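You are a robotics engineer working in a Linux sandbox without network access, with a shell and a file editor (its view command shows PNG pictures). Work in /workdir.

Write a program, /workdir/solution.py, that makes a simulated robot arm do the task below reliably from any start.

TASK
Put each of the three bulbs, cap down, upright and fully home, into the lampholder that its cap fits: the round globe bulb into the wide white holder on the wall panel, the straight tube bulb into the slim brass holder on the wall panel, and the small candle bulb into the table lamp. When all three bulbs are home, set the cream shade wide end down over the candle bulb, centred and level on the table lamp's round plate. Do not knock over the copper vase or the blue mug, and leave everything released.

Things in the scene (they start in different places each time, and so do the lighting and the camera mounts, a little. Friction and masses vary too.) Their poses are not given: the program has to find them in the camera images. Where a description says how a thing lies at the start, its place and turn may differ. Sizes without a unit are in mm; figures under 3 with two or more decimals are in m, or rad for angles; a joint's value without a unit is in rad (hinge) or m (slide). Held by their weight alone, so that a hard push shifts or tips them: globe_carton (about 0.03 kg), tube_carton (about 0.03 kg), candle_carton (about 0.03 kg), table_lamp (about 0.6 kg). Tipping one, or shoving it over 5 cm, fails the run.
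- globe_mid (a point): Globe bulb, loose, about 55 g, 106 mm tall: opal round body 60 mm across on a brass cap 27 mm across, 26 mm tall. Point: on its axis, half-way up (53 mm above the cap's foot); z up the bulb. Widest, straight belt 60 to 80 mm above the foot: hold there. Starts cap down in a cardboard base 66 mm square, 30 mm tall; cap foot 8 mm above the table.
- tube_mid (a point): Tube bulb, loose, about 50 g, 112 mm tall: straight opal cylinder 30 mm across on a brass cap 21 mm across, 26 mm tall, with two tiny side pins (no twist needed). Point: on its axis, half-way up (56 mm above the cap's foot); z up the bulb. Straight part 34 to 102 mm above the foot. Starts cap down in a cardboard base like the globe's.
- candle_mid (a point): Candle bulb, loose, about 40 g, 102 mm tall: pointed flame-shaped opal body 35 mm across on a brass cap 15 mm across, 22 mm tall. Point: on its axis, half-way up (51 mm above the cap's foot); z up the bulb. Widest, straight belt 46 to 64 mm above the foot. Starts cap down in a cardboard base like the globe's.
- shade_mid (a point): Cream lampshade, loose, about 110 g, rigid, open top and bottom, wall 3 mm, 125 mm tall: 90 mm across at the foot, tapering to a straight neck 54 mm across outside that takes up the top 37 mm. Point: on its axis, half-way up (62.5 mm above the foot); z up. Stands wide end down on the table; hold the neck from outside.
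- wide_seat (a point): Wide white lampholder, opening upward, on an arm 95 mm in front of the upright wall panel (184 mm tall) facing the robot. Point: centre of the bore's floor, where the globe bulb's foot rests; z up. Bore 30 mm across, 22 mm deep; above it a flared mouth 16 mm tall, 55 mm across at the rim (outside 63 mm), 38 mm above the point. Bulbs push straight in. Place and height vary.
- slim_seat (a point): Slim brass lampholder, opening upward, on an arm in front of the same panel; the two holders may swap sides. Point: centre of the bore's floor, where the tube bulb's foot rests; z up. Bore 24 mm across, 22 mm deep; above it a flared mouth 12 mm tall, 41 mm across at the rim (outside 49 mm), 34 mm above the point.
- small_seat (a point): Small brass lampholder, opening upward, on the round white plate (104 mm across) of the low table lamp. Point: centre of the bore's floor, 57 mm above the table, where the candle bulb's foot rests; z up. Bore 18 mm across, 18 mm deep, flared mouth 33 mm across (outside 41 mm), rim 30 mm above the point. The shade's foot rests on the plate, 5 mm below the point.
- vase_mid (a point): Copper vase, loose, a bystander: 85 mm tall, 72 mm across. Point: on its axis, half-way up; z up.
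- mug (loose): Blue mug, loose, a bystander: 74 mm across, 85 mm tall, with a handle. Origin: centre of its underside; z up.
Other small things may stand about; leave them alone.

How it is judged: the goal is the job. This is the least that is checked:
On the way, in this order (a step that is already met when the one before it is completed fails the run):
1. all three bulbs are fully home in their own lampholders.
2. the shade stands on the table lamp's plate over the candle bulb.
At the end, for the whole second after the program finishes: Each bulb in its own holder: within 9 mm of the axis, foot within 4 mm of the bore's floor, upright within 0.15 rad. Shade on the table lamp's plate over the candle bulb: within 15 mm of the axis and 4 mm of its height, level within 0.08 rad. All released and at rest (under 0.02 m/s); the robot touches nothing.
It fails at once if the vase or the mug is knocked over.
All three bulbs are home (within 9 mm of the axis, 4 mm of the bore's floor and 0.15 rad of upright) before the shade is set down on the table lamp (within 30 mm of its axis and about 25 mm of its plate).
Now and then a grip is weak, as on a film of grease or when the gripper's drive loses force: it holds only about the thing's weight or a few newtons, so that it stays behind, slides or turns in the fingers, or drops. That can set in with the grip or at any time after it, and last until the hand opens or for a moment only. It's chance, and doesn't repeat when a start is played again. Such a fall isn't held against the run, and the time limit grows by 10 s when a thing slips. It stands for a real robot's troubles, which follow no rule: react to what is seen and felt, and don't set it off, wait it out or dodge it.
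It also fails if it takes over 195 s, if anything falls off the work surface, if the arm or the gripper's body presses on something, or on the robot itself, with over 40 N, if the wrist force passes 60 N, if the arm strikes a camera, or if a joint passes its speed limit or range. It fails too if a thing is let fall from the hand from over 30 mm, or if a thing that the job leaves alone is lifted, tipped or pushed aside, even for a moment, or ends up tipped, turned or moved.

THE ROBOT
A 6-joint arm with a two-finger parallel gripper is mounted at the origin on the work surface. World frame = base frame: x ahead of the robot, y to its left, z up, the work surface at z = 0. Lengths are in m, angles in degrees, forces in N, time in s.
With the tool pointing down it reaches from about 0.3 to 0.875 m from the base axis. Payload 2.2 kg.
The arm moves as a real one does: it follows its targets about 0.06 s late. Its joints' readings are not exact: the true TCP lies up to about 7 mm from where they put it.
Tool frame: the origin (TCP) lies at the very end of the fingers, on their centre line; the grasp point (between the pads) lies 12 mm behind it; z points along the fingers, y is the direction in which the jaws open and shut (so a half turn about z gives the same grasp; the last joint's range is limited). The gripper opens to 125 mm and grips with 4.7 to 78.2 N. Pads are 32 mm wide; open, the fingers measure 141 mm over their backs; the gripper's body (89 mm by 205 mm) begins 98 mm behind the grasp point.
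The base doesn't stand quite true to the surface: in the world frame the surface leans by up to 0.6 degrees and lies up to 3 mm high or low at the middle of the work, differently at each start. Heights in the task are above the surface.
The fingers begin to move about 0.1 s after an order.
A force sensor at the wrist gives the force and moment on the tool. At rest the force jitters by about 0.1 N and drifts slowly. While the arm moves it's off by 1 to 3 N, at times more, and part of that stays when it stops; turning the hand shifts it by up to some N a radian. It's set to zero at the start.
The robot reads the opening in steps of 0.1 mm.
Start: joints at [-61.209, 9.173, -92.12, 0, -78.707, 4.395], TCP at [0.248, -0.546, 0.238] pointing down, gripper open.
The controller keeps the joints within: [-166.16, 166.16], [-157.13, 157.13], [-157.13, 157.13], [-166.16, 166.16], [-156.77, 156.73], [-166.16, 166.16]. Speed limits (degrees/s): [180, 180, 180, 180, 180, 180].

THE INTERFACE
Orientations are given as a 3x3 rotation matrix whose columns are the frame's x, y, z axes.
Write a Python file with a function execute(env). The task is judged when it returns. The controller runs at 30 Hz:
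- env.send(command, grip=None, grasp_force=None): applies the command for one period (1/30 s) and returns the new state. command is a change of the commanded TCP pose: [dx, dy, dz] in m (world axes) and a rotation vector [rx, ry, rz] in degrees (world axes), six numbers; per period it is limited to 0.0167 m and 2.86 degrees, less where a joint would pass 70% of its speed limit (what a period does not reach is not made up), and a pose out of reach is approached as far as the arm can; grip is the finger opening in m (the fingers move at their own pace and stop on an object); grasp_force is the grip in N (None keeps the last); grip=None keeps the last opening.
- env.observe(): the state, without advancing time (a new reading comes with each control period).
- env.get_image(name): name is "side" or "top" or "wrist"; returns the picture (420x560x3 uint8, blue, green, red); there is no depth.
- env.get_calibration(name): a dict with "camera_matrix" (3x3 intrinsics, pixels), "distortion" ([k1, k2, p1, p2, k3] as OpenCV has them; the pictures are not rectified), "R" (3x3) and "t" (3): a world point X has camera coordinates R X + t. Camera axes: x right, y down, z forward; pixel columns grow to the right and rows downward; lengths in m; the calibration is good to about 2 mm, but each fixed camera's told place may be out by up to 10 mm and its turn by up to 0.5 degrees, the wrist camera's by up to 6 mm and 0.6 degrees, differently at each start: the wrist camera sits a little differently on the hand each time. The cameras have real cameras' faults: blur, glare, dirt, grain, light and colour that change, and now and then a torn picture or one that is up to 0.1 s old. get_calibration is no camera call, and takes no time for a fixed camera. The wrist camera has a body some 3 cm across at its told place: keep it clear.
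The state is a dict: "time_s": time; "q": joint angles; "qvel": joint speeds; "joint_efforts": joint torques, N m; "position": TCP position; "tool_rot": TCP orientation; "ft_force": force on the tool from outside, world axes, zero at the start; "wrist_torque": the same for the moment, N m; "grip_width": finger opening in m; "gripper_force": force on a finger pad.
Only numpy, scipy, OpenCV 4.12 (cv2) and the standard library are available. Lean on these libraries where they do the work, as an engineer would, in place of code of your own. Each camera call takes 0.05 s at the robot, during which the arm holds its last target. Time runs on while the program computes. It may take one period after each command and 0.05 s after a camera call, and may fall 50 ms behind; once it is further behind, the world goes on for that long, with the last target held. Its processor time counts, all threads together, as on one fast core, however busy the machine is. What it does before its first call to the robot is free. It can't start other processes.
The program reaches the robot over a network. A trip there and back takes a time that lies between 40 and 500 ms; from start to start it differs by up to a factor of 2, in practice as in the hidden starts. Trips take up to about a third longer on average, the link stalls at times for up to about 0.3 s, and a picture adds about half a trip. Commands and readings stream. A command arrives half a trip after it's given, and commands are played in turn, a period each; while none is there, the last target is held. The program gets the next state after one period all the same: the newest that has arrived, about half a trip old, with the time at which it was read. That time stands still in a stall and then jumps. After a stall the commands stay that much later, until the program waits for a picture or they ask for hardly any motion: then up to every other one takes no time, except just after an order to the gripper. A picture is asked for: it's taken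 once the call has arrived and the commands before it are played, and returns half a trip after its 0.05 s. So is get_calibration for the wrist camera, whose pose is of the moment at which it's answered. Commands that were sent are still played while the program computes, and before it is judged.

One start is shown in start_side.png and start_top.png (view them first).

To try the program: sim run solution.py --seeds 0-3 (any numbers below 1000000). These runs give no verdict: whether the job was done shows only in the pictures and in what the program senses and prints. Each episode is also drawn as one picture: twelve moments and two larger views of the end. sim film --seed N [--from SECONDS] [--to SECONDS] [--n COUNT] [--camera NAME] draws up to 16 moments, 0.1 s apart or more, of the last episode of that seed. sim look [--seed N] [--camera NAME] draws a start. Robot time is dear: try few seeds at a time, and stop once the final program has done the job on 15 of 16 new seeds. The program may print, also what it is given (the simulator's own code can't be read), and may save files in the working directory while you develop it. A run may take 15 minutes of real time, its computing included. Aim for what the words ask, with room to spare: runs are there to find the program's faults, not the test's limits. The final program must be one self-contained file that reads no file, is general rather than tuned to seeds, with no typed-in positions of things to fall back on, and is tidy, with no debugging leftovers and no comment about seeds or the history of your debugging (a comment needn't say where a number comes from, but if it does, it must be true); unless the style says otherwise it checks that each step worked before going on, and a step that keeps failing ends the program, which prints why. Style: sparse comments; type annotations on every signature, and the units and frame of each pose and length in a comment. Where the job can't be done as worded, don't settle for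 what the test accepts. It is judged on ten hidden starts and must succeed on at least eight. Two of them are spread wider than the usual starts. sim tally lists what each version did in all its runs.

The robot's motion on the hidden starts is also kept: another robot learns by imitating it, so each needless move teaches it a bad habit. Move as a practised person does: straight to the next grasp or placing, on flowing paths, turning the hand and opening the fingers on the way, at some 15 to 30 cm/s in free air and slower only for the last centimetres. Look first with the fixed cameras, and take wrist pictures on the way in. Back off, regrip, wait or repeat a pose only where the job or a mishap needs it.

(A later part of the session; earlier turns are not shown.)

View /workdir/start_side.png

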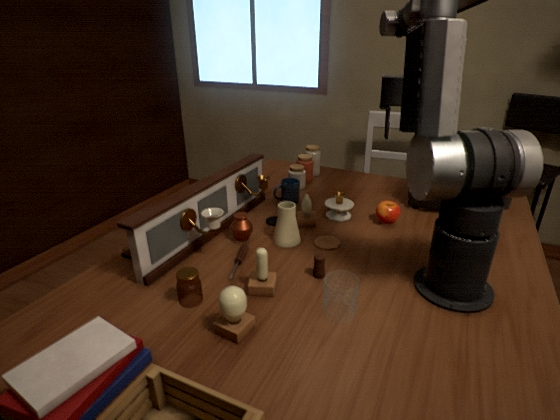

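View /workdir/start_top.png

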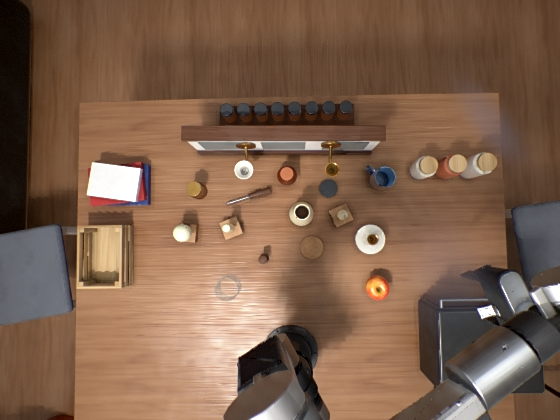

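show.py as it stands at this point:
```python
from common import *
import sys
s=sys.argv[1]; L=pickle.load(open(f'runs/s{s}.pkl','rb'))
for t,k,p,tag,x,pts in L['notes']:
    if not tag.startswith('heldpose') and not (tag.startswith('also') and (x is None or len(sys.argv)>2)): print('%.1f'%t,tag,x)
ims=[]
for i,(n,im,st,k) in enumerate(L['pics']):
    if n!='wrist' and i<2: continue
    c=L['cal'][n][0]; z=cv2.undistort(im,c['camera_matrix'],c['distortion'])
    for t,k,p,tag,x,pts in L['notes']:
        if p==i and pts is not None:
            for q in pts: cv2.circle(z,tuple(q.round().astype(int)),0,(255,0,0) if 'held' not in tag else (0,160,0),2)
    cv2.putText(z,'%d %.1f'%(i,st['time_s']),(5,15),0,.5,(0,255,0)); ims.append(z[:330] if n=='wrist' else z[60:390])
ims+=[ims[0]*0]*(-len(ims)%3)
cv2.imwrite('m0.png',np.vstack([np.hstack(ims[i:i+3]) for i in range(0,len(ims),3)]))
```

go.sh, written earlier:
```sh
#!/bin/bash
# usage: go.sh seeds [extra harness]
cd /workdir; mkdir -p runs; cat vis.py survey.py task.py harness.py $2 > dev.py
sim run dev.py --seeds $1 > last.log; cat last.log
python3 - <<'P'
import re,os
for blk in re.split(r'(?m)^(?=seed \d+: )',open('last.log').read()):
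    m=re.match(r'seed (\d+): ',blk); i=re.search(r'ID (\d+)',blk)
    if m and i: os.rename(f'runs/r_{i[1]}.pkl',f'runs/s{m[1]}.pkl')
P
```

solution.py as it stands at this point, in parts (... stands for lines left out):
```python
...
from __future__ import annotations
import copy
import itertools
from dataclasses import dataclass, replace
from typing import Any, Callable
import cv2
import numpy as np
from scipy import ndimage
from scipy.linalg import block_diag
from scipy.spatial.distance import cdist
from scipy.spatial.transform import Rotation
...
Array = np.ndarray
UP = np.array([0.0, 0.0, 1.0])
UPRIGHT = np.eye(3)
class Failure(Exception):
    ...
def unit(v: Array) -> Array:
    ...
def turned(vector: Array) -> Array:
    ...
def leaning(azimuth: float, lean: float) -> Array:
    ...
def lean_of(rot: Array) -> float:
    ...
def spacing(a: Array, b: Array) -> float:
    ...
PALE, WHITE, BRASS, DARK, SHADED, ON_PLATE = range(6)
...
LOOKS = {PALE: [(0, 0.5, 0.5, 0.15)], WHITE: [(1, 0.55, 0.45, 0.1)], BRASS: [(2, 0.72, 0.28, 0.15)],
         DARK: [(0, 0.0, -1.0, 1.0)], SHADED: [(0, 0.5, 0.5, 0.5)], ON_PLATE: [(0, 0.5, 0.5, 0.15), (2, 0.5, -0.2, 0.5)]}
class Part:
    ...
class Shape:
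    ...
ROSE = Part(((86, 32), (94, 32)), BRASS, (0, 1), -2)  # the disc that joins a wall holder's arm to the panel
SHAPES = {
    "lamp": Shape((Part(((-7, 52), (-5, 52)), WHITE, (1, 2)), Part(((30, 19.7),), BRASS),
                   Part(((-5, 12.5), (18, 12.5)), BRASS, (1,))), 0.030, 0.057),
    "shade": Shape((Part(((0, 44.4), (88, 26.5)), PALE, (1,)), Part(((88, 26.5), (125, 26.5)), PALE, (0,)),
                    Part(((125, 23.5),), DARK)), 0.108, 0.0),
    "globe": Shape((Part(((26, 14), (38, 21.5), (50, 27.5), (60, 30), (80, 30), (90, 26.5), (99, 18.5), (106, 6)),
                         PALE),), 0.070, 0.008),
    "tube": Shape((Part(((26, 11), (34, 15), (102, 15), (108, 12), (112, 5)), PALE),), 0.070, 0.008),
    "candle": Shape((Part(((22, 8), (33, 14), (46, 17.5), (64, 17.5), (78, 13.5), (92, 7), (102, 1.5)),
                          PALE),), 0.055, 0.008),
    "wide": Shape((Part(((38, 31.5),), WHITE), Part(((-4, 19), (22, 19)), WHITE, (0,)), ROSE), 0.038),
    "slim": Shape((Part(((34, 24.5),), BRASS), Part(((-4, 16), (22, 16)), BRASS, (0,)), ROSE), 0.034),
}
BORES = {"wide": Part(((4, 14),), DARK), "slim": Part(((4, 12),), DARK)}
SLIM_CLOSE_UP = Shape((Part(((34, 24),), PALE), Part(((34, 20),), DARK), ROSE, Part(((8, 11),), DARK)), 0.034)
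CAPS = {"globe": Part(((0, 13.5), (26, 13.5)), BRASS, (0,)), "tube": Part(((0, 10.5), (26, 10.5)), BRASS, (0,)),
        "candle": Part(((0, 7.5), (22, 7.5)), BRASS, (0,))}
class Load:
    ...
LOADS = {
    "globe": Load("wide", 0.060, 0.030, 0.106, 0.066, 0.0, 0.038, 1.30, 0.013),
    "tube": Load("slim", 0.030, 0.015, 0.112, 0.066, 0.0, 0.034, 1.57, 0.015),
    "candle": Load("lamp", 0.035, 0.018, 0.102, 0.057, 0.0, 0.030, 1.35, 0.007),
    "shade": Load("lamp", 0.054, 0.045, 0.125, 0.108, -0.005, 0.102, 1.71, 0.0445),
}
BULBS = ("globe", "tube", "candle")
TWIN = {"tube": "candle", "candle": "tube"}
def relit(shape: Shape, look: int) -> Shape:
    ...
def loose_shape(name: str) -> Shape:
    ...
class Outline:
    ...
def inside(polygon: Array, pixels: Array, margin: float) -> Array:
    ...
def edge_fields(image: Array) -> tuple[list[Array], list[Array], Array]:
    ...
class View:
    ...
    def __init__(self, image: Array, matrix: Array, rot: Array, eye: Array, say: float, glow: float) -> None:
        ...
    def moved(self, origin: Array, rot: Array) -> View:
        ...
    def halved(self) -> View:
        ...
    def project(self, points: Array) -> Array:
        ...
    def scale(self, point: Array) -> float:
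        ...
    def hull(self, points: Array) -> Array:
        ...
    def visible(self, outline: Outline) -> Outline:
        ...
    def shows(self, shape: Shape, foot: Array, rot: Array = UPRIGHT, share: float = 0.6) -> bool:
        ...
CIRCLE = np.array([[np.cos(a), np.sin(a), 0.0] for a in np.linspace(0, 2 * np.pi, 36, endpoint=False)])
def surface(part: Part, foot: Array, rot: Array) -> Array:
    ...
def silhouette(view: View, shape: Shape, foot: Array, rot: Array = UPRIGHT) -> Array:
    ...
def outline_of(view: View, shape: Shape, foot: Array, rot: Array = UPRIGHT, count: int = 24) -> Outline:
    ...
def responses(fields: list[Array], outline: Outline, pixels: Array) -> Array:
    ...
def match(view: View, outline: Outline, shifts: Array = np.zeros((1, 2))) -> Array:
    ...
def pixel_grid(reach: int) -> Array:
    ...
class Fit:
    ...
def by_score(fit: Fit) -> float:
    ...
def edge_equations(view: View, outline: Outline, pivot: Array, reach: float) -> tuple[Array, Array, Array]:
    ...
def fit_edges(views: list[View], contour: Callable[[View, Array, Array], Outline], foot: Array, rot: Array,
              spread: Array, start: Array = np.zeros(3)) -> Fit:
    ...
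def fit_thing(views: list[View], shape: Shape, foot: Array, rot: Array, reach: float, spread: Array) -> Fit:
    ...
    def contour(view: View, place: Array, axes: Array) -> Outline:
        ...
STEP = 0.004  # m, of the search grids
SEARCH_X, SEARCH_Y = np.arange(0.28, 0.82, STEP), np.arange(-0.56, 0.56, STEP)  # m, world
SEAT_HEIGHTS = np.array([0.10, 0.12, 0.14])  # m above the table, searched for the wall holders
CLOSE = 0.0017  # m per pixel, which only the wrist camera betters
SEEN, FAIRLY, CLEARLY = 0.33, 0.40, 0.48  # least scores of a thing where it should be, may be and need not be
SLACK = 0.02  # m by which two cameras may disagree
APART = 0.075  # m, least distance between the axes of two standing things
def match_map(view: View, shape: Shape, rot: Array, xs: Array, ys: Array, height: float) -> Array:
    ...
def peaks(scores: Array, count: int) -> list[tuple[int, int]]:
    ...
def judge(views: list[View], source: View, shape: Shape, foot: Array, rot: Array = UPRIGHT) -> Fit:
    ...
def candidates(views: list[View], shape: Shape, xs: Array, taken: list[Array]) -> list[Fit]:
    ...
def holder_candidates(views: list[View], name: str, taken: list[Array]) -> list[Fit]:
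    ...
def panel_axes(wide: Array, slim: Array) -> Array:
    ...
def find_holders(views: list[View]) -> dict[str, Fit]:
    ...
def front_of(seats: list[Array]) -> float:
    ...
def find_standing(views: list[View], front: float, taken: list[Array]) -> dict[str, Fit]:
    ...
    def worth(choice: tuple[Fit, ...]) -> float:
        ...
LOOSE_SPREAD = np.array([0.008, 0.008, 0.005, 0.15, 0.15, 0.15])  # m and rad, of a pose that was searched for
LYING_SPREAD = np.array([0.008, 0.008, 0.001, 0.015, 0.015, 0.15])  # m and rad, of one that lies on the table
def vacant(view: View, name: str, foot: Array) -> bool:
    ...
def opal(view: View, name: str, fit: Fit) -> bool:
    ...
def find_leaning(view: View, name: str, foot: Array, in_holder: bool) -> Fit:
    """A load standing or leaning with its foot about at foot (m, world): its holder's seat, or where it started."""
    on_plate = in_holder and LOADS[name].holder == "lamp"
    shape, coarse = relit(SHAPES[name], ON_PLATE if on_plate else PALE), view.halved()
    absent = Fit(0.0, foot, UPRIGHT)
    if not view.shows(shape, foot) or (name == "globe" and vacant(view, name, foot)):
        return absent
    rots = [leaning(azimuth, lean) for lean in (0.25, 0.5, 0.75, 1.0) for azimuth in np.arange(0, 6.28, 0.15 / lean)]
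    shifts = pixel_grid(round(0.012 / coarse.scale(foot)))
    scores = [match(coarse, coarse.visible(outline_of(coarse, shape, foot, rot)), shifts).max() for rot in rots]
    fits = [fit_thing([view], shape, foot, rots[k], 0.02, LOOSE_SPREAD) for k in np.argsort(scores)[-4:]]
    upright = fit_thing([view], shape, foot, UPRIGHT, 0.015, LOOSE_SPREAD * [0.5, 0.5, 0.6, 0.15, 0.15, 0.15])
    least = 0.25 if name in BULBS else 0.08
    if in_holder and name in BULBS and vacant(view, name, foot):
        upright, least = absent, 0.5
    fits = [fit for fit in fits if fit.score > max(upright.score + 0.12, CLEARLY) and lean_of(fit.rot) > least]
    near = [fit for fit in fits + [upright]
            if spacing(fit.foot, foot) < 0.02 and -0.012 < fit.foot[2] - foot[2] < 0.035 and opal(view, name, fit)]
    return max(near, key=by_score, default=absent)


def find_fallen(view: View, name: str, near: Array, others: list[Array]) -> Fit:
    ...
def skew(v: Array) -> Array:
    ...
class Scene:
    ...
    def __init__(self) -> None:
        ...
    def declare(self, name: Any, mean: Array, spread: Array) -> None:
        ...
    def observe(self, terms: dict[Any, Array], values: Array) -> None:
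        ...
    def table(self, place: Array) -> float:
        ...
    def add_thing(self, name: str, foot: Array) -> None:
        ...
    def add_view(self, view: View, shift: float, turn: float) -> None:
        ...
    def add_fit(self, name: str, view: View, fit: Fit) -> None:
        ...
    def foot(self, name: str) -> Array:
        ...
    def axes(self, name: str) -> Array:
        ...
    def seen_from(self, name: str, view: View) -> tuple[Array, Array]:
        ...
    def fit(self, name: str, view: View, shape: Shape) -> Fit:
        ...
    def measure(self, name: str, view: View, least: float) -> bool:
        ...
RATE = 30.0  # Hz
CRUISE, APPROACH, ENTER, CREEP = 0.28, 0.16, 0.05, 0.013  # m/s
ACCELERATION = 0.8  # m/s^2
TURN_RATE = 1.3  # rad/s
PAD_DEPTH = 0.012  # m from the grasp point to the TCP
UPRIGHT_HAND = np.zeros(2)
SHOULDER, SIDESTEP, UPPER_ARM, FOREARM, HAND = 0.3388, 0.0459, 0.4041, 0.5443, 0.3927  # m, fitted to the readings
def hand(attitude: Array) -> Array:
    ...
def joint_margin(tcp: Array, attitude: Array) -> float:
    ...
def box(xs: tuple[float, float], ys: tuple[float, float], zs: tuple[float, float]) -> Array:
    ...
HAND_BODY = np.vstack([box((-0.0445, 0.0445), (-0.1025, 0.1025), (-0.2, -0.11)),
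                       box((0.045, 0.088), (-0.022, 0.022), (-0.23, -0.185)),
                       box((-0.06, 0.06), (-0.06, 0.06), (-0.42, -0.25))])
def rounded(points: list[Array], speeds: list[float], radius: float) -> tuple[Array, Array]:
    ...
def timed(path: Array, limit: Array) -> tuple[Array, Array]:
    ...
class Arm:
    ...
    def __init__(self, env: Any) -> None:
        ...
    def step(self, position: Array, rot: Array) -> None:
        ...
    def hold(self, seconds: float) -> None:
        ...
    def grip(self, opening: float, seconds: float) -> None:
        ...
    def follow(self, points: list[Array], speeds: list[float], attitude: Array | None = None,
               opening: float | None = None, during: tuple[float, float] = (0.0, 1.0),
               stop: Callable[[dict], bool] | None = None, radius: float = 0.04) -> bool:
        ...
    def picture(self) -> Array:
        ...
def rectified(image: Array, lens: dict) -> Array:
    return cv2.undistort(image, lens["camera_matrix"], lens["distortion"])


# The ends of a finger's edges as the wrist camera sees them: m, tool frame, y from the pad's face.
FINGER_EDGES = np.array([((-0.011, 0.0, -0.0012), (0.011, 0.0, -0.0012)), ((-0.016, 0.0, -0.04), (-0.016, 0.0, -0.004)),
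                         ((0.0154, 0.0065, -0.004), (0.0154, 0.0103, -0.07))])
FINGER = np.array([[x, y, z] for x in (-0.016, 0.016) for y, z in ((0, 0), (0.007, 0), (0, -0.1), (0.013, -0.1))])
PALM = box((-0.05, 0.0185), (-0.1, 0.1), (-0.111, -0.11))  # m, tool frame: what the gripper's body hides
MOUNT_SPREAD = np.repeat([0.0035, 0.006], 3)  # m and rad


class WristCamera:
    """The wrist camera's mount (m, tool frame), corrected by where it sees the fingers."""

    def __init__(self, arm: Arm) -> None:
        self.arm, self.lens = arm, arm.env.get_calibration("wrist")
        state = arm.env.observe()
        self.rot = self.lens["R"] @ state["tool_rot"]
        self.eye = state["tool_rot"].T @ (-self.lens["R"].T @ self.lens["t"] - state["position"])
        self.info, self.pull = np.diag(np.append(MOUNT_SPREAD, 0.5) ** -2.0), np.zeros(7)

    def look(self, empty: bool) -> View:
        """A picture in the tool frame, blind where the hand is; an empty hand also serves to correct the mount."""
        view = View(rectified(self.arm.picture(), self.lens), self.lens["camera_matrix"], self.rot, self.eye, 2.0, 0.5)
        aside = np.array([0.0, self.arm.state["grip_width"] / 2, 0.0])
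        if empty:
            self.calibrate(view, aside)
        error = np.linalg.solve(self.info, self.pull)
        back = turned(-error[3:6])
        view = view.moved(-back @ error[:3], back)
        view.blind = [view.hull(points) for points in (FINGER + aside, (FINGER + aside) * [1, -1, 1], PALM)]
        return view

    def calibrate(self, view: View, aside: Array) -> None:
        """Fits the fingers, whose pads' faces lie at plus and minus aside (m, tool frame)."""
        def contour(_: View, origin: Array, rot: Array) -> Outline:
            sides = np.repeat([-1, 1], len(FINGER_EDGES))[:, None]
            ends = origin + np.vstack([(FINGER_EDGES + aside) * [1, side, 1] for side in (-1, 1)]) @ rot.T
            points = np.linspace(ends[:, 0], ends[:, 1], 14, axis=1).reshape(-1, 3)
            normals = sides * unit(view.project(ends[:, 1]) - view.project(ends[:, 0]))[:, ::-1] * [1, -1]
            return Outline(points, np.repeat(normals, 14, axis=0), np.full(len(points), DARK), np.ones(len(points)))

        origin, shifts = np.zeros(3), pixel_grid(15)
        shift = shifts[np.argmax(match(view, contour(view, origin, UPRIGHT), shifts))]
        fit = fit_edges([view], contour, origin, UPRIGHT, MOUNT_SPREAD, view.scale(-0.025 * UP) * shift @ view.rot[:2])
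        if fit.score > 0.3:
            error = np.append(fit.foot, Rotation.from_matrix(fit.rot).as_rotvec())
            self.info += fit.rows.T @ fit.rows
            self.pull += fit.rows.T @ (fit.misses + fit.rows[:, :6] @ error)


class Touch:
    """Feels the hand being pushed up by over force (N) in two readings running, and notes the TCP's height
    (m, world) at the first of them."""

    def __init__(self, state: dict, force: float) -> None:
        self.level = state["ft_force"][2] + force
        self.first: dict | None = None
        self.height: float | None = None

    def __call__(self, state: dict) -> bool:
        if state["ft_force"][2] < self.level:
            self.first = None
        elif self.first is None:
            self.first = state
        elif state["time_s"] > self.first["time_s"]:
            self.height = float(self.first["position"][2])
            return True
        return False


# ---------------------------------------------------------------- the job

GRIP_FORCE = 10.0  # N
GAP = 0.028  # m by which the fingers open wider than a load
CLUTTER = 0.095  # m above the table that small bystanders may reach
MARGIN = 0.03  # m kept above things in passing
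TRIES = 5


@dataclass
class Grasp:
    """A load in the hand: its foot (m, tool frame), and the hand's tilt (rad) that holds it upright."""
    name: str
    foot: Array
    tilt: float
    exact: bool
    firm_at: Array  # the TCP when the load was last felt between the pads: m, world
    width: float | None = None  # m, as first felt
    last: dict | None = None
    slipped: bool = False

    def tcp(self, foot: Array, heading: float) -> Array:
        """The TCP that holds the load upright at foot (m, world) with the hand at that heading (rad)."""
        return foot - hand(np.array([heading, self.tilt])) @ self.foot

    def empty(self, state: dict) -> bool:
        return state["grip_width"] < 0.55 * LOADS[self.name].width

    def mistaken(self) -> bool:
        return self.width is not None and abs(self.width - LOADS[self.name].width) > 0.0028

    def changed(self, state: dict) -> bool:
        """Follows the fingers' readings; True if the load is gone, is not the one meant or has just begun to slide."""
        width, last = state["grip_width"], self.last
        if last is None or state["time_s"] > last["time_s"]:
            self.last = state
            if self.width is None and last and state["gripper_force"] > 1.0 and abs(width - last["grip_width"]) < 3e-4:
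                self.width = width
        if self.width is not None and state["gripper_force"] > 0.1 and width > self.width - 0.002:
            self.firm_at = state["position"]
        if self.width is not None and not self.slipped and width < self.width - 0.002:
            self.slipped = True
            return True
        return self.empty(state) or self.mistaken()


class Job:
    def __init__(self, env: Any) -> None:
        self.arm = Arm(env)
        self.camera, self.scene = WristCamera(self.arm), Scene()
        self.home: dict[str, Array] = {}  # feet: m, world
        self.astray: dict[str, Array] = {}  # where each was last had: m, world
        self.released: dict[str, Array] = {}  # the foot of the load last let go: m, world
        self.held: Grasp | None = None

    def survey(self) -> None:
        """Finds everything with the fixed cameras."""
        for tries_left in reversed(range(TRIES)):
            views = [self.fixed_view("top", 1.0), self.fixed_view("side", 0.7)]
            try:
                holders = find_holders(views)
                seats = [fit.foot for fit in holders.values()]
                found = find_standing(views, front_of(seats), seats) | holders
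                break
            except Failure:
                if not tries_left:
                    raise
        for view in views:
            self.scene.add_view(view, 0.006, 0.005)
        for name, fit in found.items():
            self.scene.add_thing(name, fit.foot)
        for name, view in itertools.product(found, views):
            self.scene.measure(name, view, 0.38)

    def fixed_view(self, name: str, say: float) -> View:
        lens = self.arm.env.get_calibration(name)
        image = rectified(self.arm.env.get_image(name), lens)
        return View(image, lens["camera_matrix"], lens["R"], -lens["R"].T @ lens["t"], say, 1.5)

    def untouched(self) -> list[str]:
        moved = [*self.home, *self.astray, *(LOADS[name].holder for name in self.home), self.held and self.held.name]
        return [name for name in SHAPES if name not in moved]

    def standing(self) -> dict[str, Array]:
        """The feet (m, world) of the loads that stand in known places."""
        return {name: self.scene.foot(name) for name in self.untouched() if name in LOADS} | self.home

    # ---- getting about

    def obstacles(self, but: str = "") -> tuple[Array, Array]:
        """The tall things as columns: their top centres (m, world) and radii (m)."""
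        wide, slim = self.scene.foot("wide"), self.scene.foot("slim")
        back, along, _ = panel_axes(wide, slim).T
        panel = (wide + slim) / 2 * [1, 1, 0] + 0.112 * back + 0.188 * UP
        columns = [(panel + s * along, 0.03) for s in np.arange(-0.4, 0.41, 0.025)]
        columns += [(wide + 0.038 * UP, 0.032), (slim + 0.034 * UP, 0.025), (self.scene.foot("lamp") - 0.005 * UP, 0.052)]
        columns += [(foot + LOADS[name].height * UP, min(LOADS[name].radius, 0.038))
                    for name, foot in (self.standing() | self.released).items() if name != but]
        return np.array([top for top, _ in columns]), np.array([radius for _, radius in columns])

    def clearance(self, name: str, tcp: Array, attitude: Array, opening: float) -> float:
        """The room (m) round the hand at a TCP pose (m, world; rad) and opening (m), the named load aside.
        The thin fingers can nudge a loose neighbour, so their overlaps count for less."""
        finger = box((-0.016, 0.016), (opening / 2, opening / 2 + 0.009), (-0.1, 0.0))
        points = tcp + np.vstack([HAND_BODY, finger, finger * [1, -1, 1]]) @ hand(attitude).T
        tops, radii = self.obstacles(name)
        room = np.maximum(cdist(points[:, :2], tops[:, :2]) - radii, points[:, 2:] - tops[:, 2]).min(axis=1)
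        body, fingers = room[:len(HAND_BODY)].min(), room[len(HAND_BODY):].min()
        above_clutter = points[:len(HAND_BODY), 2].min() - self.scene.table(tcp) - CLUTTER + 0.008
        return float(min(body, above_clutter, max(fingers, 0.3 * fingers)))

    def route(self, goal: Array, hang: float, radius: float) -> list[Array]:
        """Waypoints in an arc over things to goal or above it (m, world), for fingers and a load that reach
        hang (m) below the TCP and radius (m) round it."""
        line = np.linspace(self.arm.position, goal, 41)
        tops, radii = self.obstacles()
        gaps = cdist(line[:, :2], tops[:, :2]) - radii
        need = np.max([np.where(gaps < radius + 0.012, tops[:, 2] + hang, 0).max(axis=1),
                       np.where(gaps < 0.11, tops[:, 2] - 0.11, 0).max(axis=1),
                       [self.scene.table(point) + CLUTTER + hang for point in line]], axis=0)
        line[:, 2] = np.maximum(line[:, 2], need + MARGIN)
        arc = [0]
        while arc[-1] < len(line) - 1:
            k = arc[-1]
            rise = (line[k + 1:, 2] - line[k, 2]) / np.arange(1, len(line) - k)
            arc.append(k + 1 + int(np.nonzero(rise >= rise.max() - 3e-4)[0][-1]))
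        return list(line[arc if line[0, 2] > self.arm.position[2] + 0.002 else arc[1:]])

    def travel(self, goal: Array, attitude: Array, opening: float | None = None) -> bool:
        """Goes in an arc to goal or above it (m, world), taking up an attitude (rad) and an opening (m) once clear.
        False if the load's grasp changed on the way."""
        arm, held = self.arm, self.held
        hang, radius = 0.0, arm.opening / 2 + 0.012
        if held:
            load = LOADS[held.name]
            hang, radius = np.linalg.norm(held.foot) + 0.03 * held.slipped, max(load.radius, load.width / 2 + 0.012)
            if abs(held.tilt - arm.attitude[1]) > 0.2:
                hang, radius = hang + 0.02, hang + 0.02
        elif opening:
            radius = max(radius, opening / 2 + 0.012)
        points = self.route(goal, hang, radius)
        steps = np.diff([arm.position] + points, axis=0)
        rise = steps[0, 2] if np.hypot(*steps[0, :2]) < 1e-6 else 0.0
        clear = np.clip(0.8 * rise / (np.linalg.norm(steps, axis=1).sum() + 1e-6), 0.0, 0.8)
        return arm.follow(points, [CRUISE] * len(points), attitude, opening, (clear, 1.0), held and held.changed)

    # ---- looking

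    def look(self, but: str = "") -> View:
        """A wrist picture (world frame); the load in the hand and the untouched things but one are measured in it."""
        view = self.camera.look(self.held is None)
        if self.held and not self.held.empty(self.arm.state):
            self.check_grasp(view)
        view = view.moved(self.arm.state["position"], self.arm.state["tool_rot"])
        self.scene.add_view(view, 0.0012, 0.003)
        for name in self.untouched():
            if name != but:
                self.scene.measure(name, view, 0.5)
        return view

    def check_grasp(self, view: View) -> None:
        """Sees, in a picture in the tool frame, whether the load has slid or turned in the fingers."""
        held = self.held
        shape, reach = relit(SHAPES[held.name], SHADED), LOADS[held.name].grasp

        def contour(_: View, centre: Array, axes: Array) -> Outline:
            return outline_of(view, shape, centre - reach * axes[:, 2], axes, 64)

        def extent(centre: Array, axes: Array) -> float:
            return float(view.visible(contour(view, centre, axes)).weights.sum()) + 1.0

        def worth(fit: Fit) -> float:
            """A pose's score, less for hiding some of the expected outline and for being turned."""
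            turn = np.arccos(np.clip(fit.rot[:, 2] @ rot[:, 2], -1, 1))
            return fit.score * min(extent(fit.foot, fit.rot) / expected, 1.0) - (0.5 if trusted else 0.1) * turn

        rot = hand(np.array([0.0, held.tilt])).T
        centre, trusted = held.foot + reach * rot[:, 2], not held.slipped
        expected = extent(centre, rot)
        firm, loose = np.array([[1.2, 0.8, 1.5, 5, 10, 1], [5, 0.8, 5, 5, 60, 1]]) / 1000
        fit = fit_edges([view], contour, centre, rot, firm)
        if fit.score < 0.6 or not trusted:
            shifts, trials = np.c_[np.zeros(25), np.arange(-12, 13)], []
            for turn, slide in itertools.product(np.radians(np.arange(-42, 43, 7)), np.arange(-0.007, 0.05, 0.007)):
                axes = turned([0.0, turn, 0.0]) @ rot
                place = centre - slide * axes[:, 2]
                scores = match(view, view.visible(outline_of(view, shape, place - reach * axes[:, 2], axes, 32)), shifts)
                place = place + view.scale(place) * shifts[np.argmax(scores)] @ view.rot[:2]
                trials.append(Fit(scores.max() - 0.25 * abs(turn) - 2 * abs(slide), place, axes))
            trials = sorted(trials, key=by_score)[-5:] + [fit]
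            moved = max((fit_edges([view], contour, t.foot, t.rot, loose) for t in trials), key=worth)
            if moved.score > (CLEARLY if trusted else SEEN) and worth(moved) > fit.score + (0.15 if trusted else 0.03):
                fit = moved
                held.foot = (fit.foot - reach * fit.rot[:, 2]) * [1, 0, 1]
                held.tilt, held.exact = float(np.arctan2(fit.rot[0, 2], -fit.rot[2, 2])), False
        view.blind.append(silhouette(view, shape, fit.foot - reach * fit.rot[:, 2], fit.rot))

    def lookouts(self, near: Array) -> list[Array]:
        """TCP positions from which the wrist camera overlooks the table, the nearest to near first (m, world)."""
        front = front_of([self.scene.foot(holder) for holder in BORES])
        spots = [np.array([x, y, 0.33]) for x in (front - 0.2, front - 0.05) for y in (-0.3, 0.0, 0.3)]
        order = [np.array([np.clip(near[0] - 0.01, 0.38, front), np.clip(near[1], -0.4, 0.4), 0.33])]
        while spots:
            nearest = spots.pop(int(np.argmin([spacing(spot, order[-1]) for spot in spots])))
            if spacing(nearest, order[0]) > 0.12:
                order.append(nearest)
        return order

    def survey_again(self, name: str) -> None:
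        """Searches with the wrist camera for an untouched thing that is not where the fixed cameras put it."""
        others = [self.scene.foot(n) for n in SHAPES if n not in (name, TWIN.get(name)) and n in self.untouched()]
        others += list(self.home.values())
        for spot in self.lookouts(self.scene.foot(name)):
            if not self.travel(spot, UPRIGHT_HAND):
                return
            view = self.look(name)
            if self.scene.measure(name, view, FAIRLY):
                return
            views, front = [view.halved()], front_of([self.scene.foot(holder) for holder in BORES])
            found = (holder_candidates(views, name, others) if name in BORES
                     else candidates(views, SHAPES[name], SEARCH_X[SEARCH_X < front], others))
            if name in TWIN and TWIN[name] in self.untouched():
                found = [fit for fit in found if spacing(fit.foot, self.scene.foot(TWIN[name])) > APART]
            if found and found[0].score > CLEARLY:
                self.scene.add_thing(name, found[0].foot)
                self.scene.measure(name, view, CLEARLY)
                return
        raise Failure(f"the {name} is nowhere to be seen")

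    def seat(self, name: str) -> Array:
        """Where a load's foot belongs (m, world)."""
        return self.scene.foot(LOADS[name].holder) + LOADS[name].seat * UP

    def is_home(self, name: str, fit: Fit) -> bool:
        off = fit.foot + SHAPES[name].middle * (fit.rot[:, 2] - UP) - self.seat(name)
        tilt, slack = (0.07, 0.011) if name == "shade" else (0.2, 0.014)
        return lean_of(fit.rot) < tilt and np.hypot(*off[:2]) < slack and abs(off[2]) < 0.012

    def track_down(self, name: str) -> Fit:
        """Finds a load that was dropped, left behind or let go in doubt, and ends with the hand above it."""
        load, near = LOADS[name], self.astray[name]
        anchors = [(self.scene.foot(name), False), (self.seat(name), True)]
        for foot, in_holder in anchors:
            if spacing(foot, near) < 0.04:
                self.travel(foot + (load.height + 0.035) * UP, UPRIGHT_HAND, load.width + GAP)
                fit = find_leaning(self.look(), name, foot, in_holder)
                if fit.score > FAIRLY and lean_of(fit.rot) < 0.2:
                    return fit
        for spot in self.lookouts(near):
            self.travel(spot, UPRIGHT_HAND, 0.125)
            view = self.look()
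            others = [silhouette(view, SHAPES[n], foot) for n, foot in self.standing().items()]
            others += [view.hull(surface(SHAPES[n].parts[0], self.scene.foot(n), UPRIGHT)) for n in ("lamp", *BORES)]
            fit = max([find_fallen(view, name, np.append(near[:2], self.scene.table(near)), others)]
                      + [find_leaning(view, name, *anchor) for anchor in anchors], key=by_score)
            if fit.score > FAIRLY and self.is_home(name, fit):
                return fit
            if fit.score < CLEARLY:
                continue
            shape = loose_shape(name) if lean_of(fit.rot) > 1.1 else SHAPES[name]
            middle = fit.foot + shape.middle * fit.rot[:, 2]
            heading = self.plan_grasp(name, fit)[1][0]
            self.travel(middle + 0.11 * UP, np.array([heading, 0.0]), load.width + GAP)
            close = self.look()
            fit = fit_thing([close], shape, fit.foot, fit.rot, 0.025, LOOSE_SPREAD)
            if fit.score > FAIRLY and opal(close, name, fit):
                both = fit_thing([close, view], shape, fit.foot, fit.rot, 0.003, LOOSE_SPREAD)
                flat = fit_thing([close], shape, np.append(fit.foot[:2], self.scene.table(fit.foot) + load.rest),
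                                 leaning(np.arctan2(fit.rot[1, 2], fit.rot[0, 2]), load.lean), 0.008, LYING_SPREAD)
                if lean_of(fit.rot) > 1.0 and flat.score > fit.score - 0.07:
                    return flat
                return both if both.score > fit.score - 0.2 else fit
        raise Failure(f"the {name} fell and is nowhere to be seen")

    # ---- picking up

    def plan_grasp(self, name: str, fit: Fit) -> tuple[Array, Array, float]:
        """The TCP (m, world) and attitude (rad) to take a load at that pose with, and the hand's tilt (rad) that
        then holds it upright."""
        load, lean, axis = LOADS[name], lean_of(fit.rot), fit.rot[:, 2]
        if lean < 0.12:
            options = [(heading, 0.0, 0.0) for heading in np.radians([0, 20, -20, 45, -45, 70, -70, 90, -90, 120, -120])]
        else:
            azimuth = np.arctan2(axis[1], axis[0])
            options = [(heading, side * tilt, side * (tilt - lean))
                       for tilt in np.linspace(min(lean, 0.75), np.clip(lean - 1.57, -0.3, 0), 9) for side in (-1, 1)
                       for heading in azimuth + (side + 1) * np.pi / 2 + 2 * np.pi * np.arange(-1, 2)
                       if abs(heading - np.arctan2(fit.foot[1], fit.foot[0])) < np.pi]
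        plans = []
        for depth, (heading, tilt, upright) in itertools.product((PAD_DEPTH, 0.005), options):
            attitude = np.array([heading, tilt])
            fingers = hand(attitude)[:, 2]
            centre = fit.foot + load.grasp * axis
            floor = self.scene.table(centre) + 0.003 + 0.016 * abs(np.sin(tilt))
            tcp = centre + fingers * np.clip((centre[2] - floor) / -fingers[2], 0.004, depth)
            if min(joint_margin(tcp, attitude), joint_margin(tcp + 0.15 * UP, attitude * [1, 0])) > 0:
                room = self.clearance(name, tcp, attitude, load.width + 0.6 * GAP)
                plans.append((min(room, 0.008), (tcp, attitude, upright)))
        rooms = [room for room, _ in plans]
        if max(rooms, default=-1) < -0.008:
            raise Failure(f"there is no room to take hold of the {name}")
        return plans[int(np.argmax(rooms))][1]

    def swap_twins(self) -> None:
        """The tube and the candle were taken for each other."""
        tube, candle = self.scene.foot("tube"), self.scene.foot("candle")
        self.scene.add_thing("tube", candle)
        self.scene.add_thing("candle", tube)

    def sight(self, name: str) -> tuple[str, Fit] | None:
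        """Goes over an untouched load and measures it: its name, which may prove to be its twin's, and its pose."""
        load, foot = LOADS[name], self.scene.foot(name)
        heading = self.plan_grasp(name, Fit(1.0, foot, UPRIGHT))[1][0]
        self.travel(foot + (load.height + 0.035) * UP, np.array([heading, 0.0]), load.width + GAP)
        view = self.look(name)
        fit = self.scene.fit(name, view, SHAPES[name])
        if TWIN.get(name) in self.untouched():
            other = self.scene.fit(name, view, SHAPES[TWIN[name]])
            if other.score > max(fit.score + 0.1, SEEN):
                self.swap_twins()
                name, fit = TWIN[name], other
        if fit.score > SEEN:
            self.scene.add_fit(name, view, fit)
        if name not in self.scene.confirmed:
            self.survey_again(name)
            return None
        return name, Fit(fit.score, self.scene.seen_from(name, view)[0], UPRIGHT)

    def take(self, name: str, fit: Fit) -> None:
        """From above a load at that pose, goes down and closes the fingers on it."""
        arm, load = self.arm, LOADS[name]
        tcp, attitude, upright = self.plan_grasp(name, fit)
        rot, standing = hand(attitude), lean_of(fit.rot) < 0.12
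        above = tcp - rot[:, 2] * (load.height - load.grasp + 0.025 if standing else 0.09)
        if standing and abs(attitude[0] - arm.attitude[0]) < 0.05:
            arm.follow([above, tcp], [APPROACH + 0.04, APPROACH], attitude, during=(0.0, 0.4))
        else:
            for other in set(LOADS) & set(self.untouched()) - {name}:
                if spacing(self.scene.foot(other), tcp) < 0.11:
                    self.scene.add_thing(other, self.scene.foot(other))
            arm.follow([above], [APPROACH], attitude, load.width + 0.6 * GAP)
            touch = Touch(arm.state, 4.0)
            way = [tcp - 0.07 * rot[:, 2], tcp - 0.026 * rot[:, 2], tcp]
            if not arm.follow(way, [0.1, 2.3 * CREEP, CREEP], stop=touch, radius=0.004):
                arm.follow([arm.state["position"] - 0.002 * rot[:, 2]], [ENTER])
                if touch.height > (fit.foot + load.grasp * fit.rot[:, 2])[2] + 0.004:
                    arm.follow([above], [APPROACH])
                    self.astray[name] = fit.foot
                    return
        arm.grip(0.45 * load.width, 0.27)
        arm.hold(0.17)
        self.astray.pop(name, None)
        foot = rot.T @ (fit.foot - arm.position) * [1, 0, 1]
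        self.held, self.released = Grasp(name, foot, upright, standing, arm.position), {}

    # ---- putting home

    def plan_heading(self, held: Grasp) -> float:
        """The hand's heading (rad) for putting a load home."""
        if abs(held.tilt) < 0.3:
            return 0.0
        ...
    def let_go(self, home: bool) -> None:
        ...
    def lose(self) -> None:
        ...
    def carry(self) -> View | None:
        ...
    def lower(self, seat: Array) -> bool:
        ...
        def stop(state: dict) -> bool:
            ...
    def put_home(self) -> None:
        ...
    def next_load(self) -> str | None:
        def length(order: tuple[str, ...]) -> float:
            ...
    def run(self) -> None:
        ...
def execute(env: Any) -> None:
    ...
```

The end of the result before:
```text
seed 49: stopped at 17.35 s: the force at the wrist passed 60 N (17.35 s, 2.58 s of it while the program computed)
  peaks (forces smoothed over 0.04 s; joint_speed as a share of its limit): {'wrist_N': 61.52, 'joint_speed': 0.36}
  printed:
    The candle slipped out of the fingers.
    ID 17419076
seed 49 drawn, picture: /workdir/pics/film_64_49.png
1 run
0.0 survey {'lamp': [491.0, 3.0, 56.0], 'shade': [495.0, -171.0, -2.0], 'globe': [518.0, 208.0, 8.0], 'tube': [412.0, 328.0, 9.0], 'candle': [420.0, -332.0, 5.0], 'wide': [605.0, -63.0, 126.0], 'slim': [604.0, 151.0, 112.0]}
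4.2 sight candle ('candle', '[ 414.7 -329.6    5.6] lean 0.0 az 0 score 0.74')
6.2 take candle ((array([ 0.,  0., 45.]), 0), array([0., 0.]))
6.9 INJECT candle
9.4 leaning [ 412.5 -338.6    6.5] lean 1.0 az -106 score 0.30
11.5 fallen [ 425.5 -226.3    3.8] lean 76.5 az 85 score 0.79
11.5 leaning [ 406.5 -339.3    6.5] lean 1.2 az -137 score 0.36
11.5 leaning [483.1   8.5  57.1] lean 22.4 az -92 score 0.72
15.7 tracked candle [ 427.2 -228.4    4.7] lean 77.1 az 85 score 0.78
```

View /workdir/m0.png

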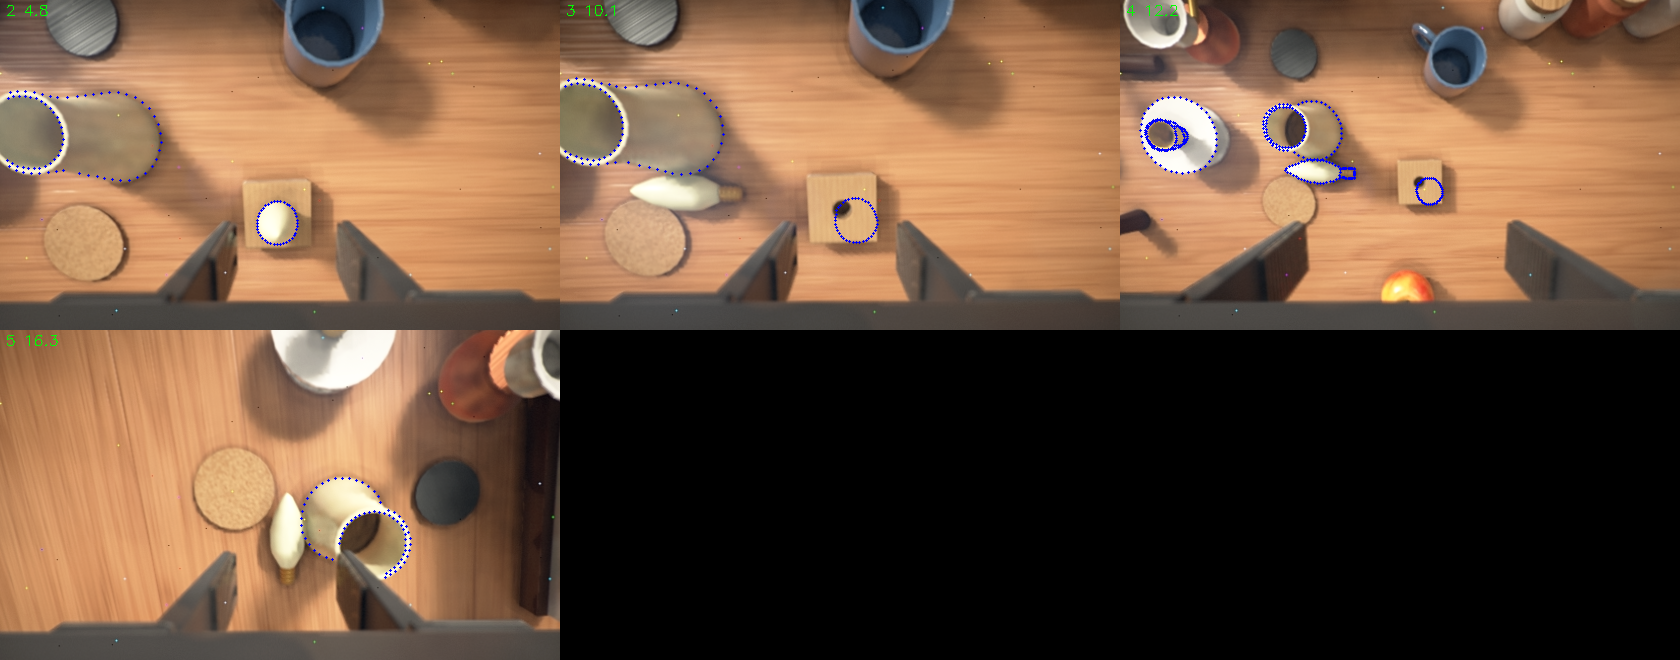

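```bash
cd /workdir && export OMP_NUM_THREADS=1 OPENBLAS_NUM_THREADS=1; cp runs/s49.pkl old/d49.pkl; python3 - <<'P'
s=open('solution.py').read()
def rep(a,b):
    global s
    assert s.count(a)==1,(s.count(a),a); s=s.replace(a,b)
a=s.index("    def take("); b=s.index("    # ---- putting home")
s=s[:a]+'''    def feel_down(self, name: str, tcp: Array, attitude: Array) -> None:
        """Feels its way down to a TCP pose (m, world; rad) round a fallen load, which may lie against something."""
        arm, back, opening = self.arm, -hand(attitude)[:, 2], LOADS[name].width + SNUG
        tight = self.clearance(name, tcp, attitude, opening) < 0.004
        for other in set(LOADS) & set(self.untouched()):
            if spacing(self.scene.foot(other), tcp) < 0.11:
                self.scene.add_thing(other, self.scene.foot(other))
        arm.follow([tcp + back * max(0.09, (0.14 - tcp[2]) / back[2])], [APPROACH], attitude, opening)
        speeds = [1.5 * CREEP if tight else 0.1, 1.5 * CREEP, CREEP]
        if not arm.follow([tcp + 0.065 * back, tcp + 0.026 * back, tcp], speeds, stop=Touch(arm.state, 4.0), radius=0.004):
            arm.follow([arm.state["position"] + 0.002 * back], [ENTER])

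    def take(self, name: str, fit: Fit) -> None:
        """From above a load at that pose, goes down and closes the fingers on it."""
        arm, load = self.arm, LOADS[name]
        tcp, attitude, upright = self.plan_grasp(name, fit)
        rot, standing = hand(attitude), lean_of(fit.rot) < 0.12
        if standing:
            above = tcp + (load.height - load.grasp + 0.025) * UP
            arm.follow([above, tcp], [APPROACH + 0.04, APPROACH], attitude, during=(0.0, 0.4))
        else:
            self.feel_down(name, tcp, attitude)
            if arm.position[2] > (fit.foot + load.grasp * fit.rot[:, 2])[2] + 0.006:
                print(f"Something is in the way of the fingers beside the {name}.")
                arm.follow([tcp - 0.13 * rot[:, 2]], [APPROACH])
                self.astray[name] = fit.foot
                return
        arm.grip(0.45 * load.width, 0.27)
        arm.hold(0.17)
        self.astray.pop(name, None)
        foot = rot.T @ (fit.foot - arm.position) * [1, 0, 1]
        self.held, self.released = Grasp(name, foot, upright, standing, arm.position), {}

'''+s[b:]
rep("room = self.clearance(name, tcp, attitude, load.width + 0.6 * GAP)","room = self.clearance(name, tcp, attitude, load.width + (0.6 * GAP if lean < 0.12 else SNUG))")
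rep("GAP = 0.028  # m by which the fingers open wider than a load\n","GAP, SNUG = 0.028, 0.011  # m by which the fingers open wider than a standing load, and a fallen one\n")
rep('''    fits = [fit for fit in fits if fit.score > max(upright.score + 0.12, CLEARLY) and lean_of(fit.rot) > least]
''','''    fits = [fit for fit in fits if fit.score > max(upright.score + 0.12, CLEARLY) and lean_of(fit.rot) > least
            and fit.rot[:, 2] @ unit(view.eye - foot) < 0.96]
''')
open('solution.py','w').write(s)
P
echo '{"tube":[0.12,1],"candle":[0.12,2],"globe":[0.17,8],"shade":[0.2,8]}' > plan.json; ./go.sh 49 inject.py; python3 show.py 49 q
```

View /workdir/m0.png

```text
seed 49: ran (105.07 s, 8.68 s of it while the program computed)
  peaks (forces smoothed over 0.04 s; joint_speed as a share of its limit): {'wrist_N': 45.33, 'joint_speed': 0.6}
  printed:
    The candle slipped out of the fingers.
    FAIL candle the candle cannot be brought upright over its holder
    The globe slipped out of the fingers.
    Something is in the way of the fingers beside the globe.
    FAIL globe there is no room to take hold of the globe
    The shade slipped out of the fingers.
    Done: three bulbs home, shade on the lamp.
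    ID 17419076
seed 49 drawn, picture: /workdir/pics/film_65_49.png
1 run
0.0 survey {'lamp': [491.0, 3.0, 56.0], 'shade': [495.0, -171.0, -2.0], 'globe': [518.0, 208.0, 8.0], 'tube': [412.0, 328.0, 9.0], 'candle': [420.0, -332.0, 5.0], 'wide': [605.0, -63.0, 126.0], 'slim': [604.0, 151.0, 112.0]}
4.1 sight candle ('candle', '[ 414.7 -329.5    5.2] lean 0.0 az 0 score 0.75')
6.2 take candle ((array([ 0.,  0., 45.]), 0), array([0., 0.]))
6.9 INJECT candle
9.4 leaning [ 412.7 -338.6    6.2] lean 1.0 az -106 score 0.28
11.4 fallen [ 427.  -226.     3.7] lean 77.5 az 89 score 0.81
11.4 leaning [ 406.4 -339.     6.2] lean 1.2 az -141 score 0.38
11.4 leaning [482.5  -1.5  53.5] lean 0.7 az -124 score 0.46
15.3 tracked candle [ 429.2 -228.     4.7] lean 77.2 az 89 score 0.80
24.4 take candle ((array([-55.3,  -0. ,   8.8]), 76), array([89., -1.]))
24.4 FAIL the candle cannot be brought upright over its holder
27.7 sight tube ('tube', '[402.6 330.5   9.7] lean 0.0 az 0 score 0.79')
29.8 take tube ((array([ 0.,  0., 54.]), 0), array([0., 0.]))
30.5 INJECT tube
31.5 held ('tube', array([ 0.,  0., 54.]), np.float64(0.0), True, False, 0.029848)
34.9 LOWER tube seat [598.2 156.7 110.6] contact 17.7 lat [-0.05 -0.  ] att [0. 0.] -> True home False
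35.8 leaning [598.  156.9 111.3] lean 0.4 az -3 score 0.74
35.8 tracked tube [598.  156.9 111.3] lean 0.4 az -3 score 0.74
37.9 sight globe ('globe', '[509.7 211.2   8.9] lean 0.0 az 0 score 0.73')
39.8 take globe ((array([ 0.,  0., 54.]), 0), array([0., 0.]))
40.8 INJECT globe
43.1 fallen [531.7  68.5   9.7] lean 77.1 az -61 score 0.61
43.1 leaning [511.1 211.9   8.5] lean 0.0 az 0 score 0.00
43.1 leaning [601.5 -62.2 118.6] lean 0.0 az 0 score 0.00
48.2 tracked globe [535.6  67.4  12.3] lean 74.6 az -62 score 0.56
59.8 take globe (None, array([-62.,   1.]))
61.6 fallen [538.2  70.5  11.6] lean 68.9 az -57 score 0.75
61.6 leaning [511.1 211.9   8.6] lean 0.0 az 0 score 0.00
61.6 leaning [601.9 -61.1 118.6] lean 0.0 az 0 score 0.00
66.7 tracked globe [539.2  68.1  12.2] lean 74.7 az -56 score 0.55
66.7 FAIL there is no room to take hold of the globe
70.7 sight shade ('shade', '[ 510.1 -167.2   -1.2] lean 0.0 az 0 score 0.63')
72.6 take shade ((array([ 0.,  0., 96.]), 0), array([0., 0.]))
73.6 INJECT shade
75.7 fallen [ 496.2 -168.3   40.9] lean 100.4 az -84 score 0.80
75.7 leaning [ 494.2 -174.3    6. ] lean 68.2 az -81 score 0.55
75.7 leaning [487.3   1.5  50. ] lean 0.1 az -79 score 0.24
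80.2 tracked shade [ 496.6 -167.4   42.9] lean 97.8 az -84 score 0.76
87.8 take shade ((array([-102.1,   -0. ,   23.3]), 71), array([-84., -27.]))
93.8 held ('shade', array([-102.1,   -0. ,   23.3]), np.float64(70.9), False, False, 0.052936)
98.3 LOWER shade seat [483.5   7.8  50.7] contact -0.1 lat [0. 0.] att [-70.  71.] -> True home False
102.7 leaning [484.6   8.5  52.4] lean 0.7 az -46 score 0.53
102.7 tracked shade [484.6   8.5  52.4] lean 0.7 az -46 score 0.53
```

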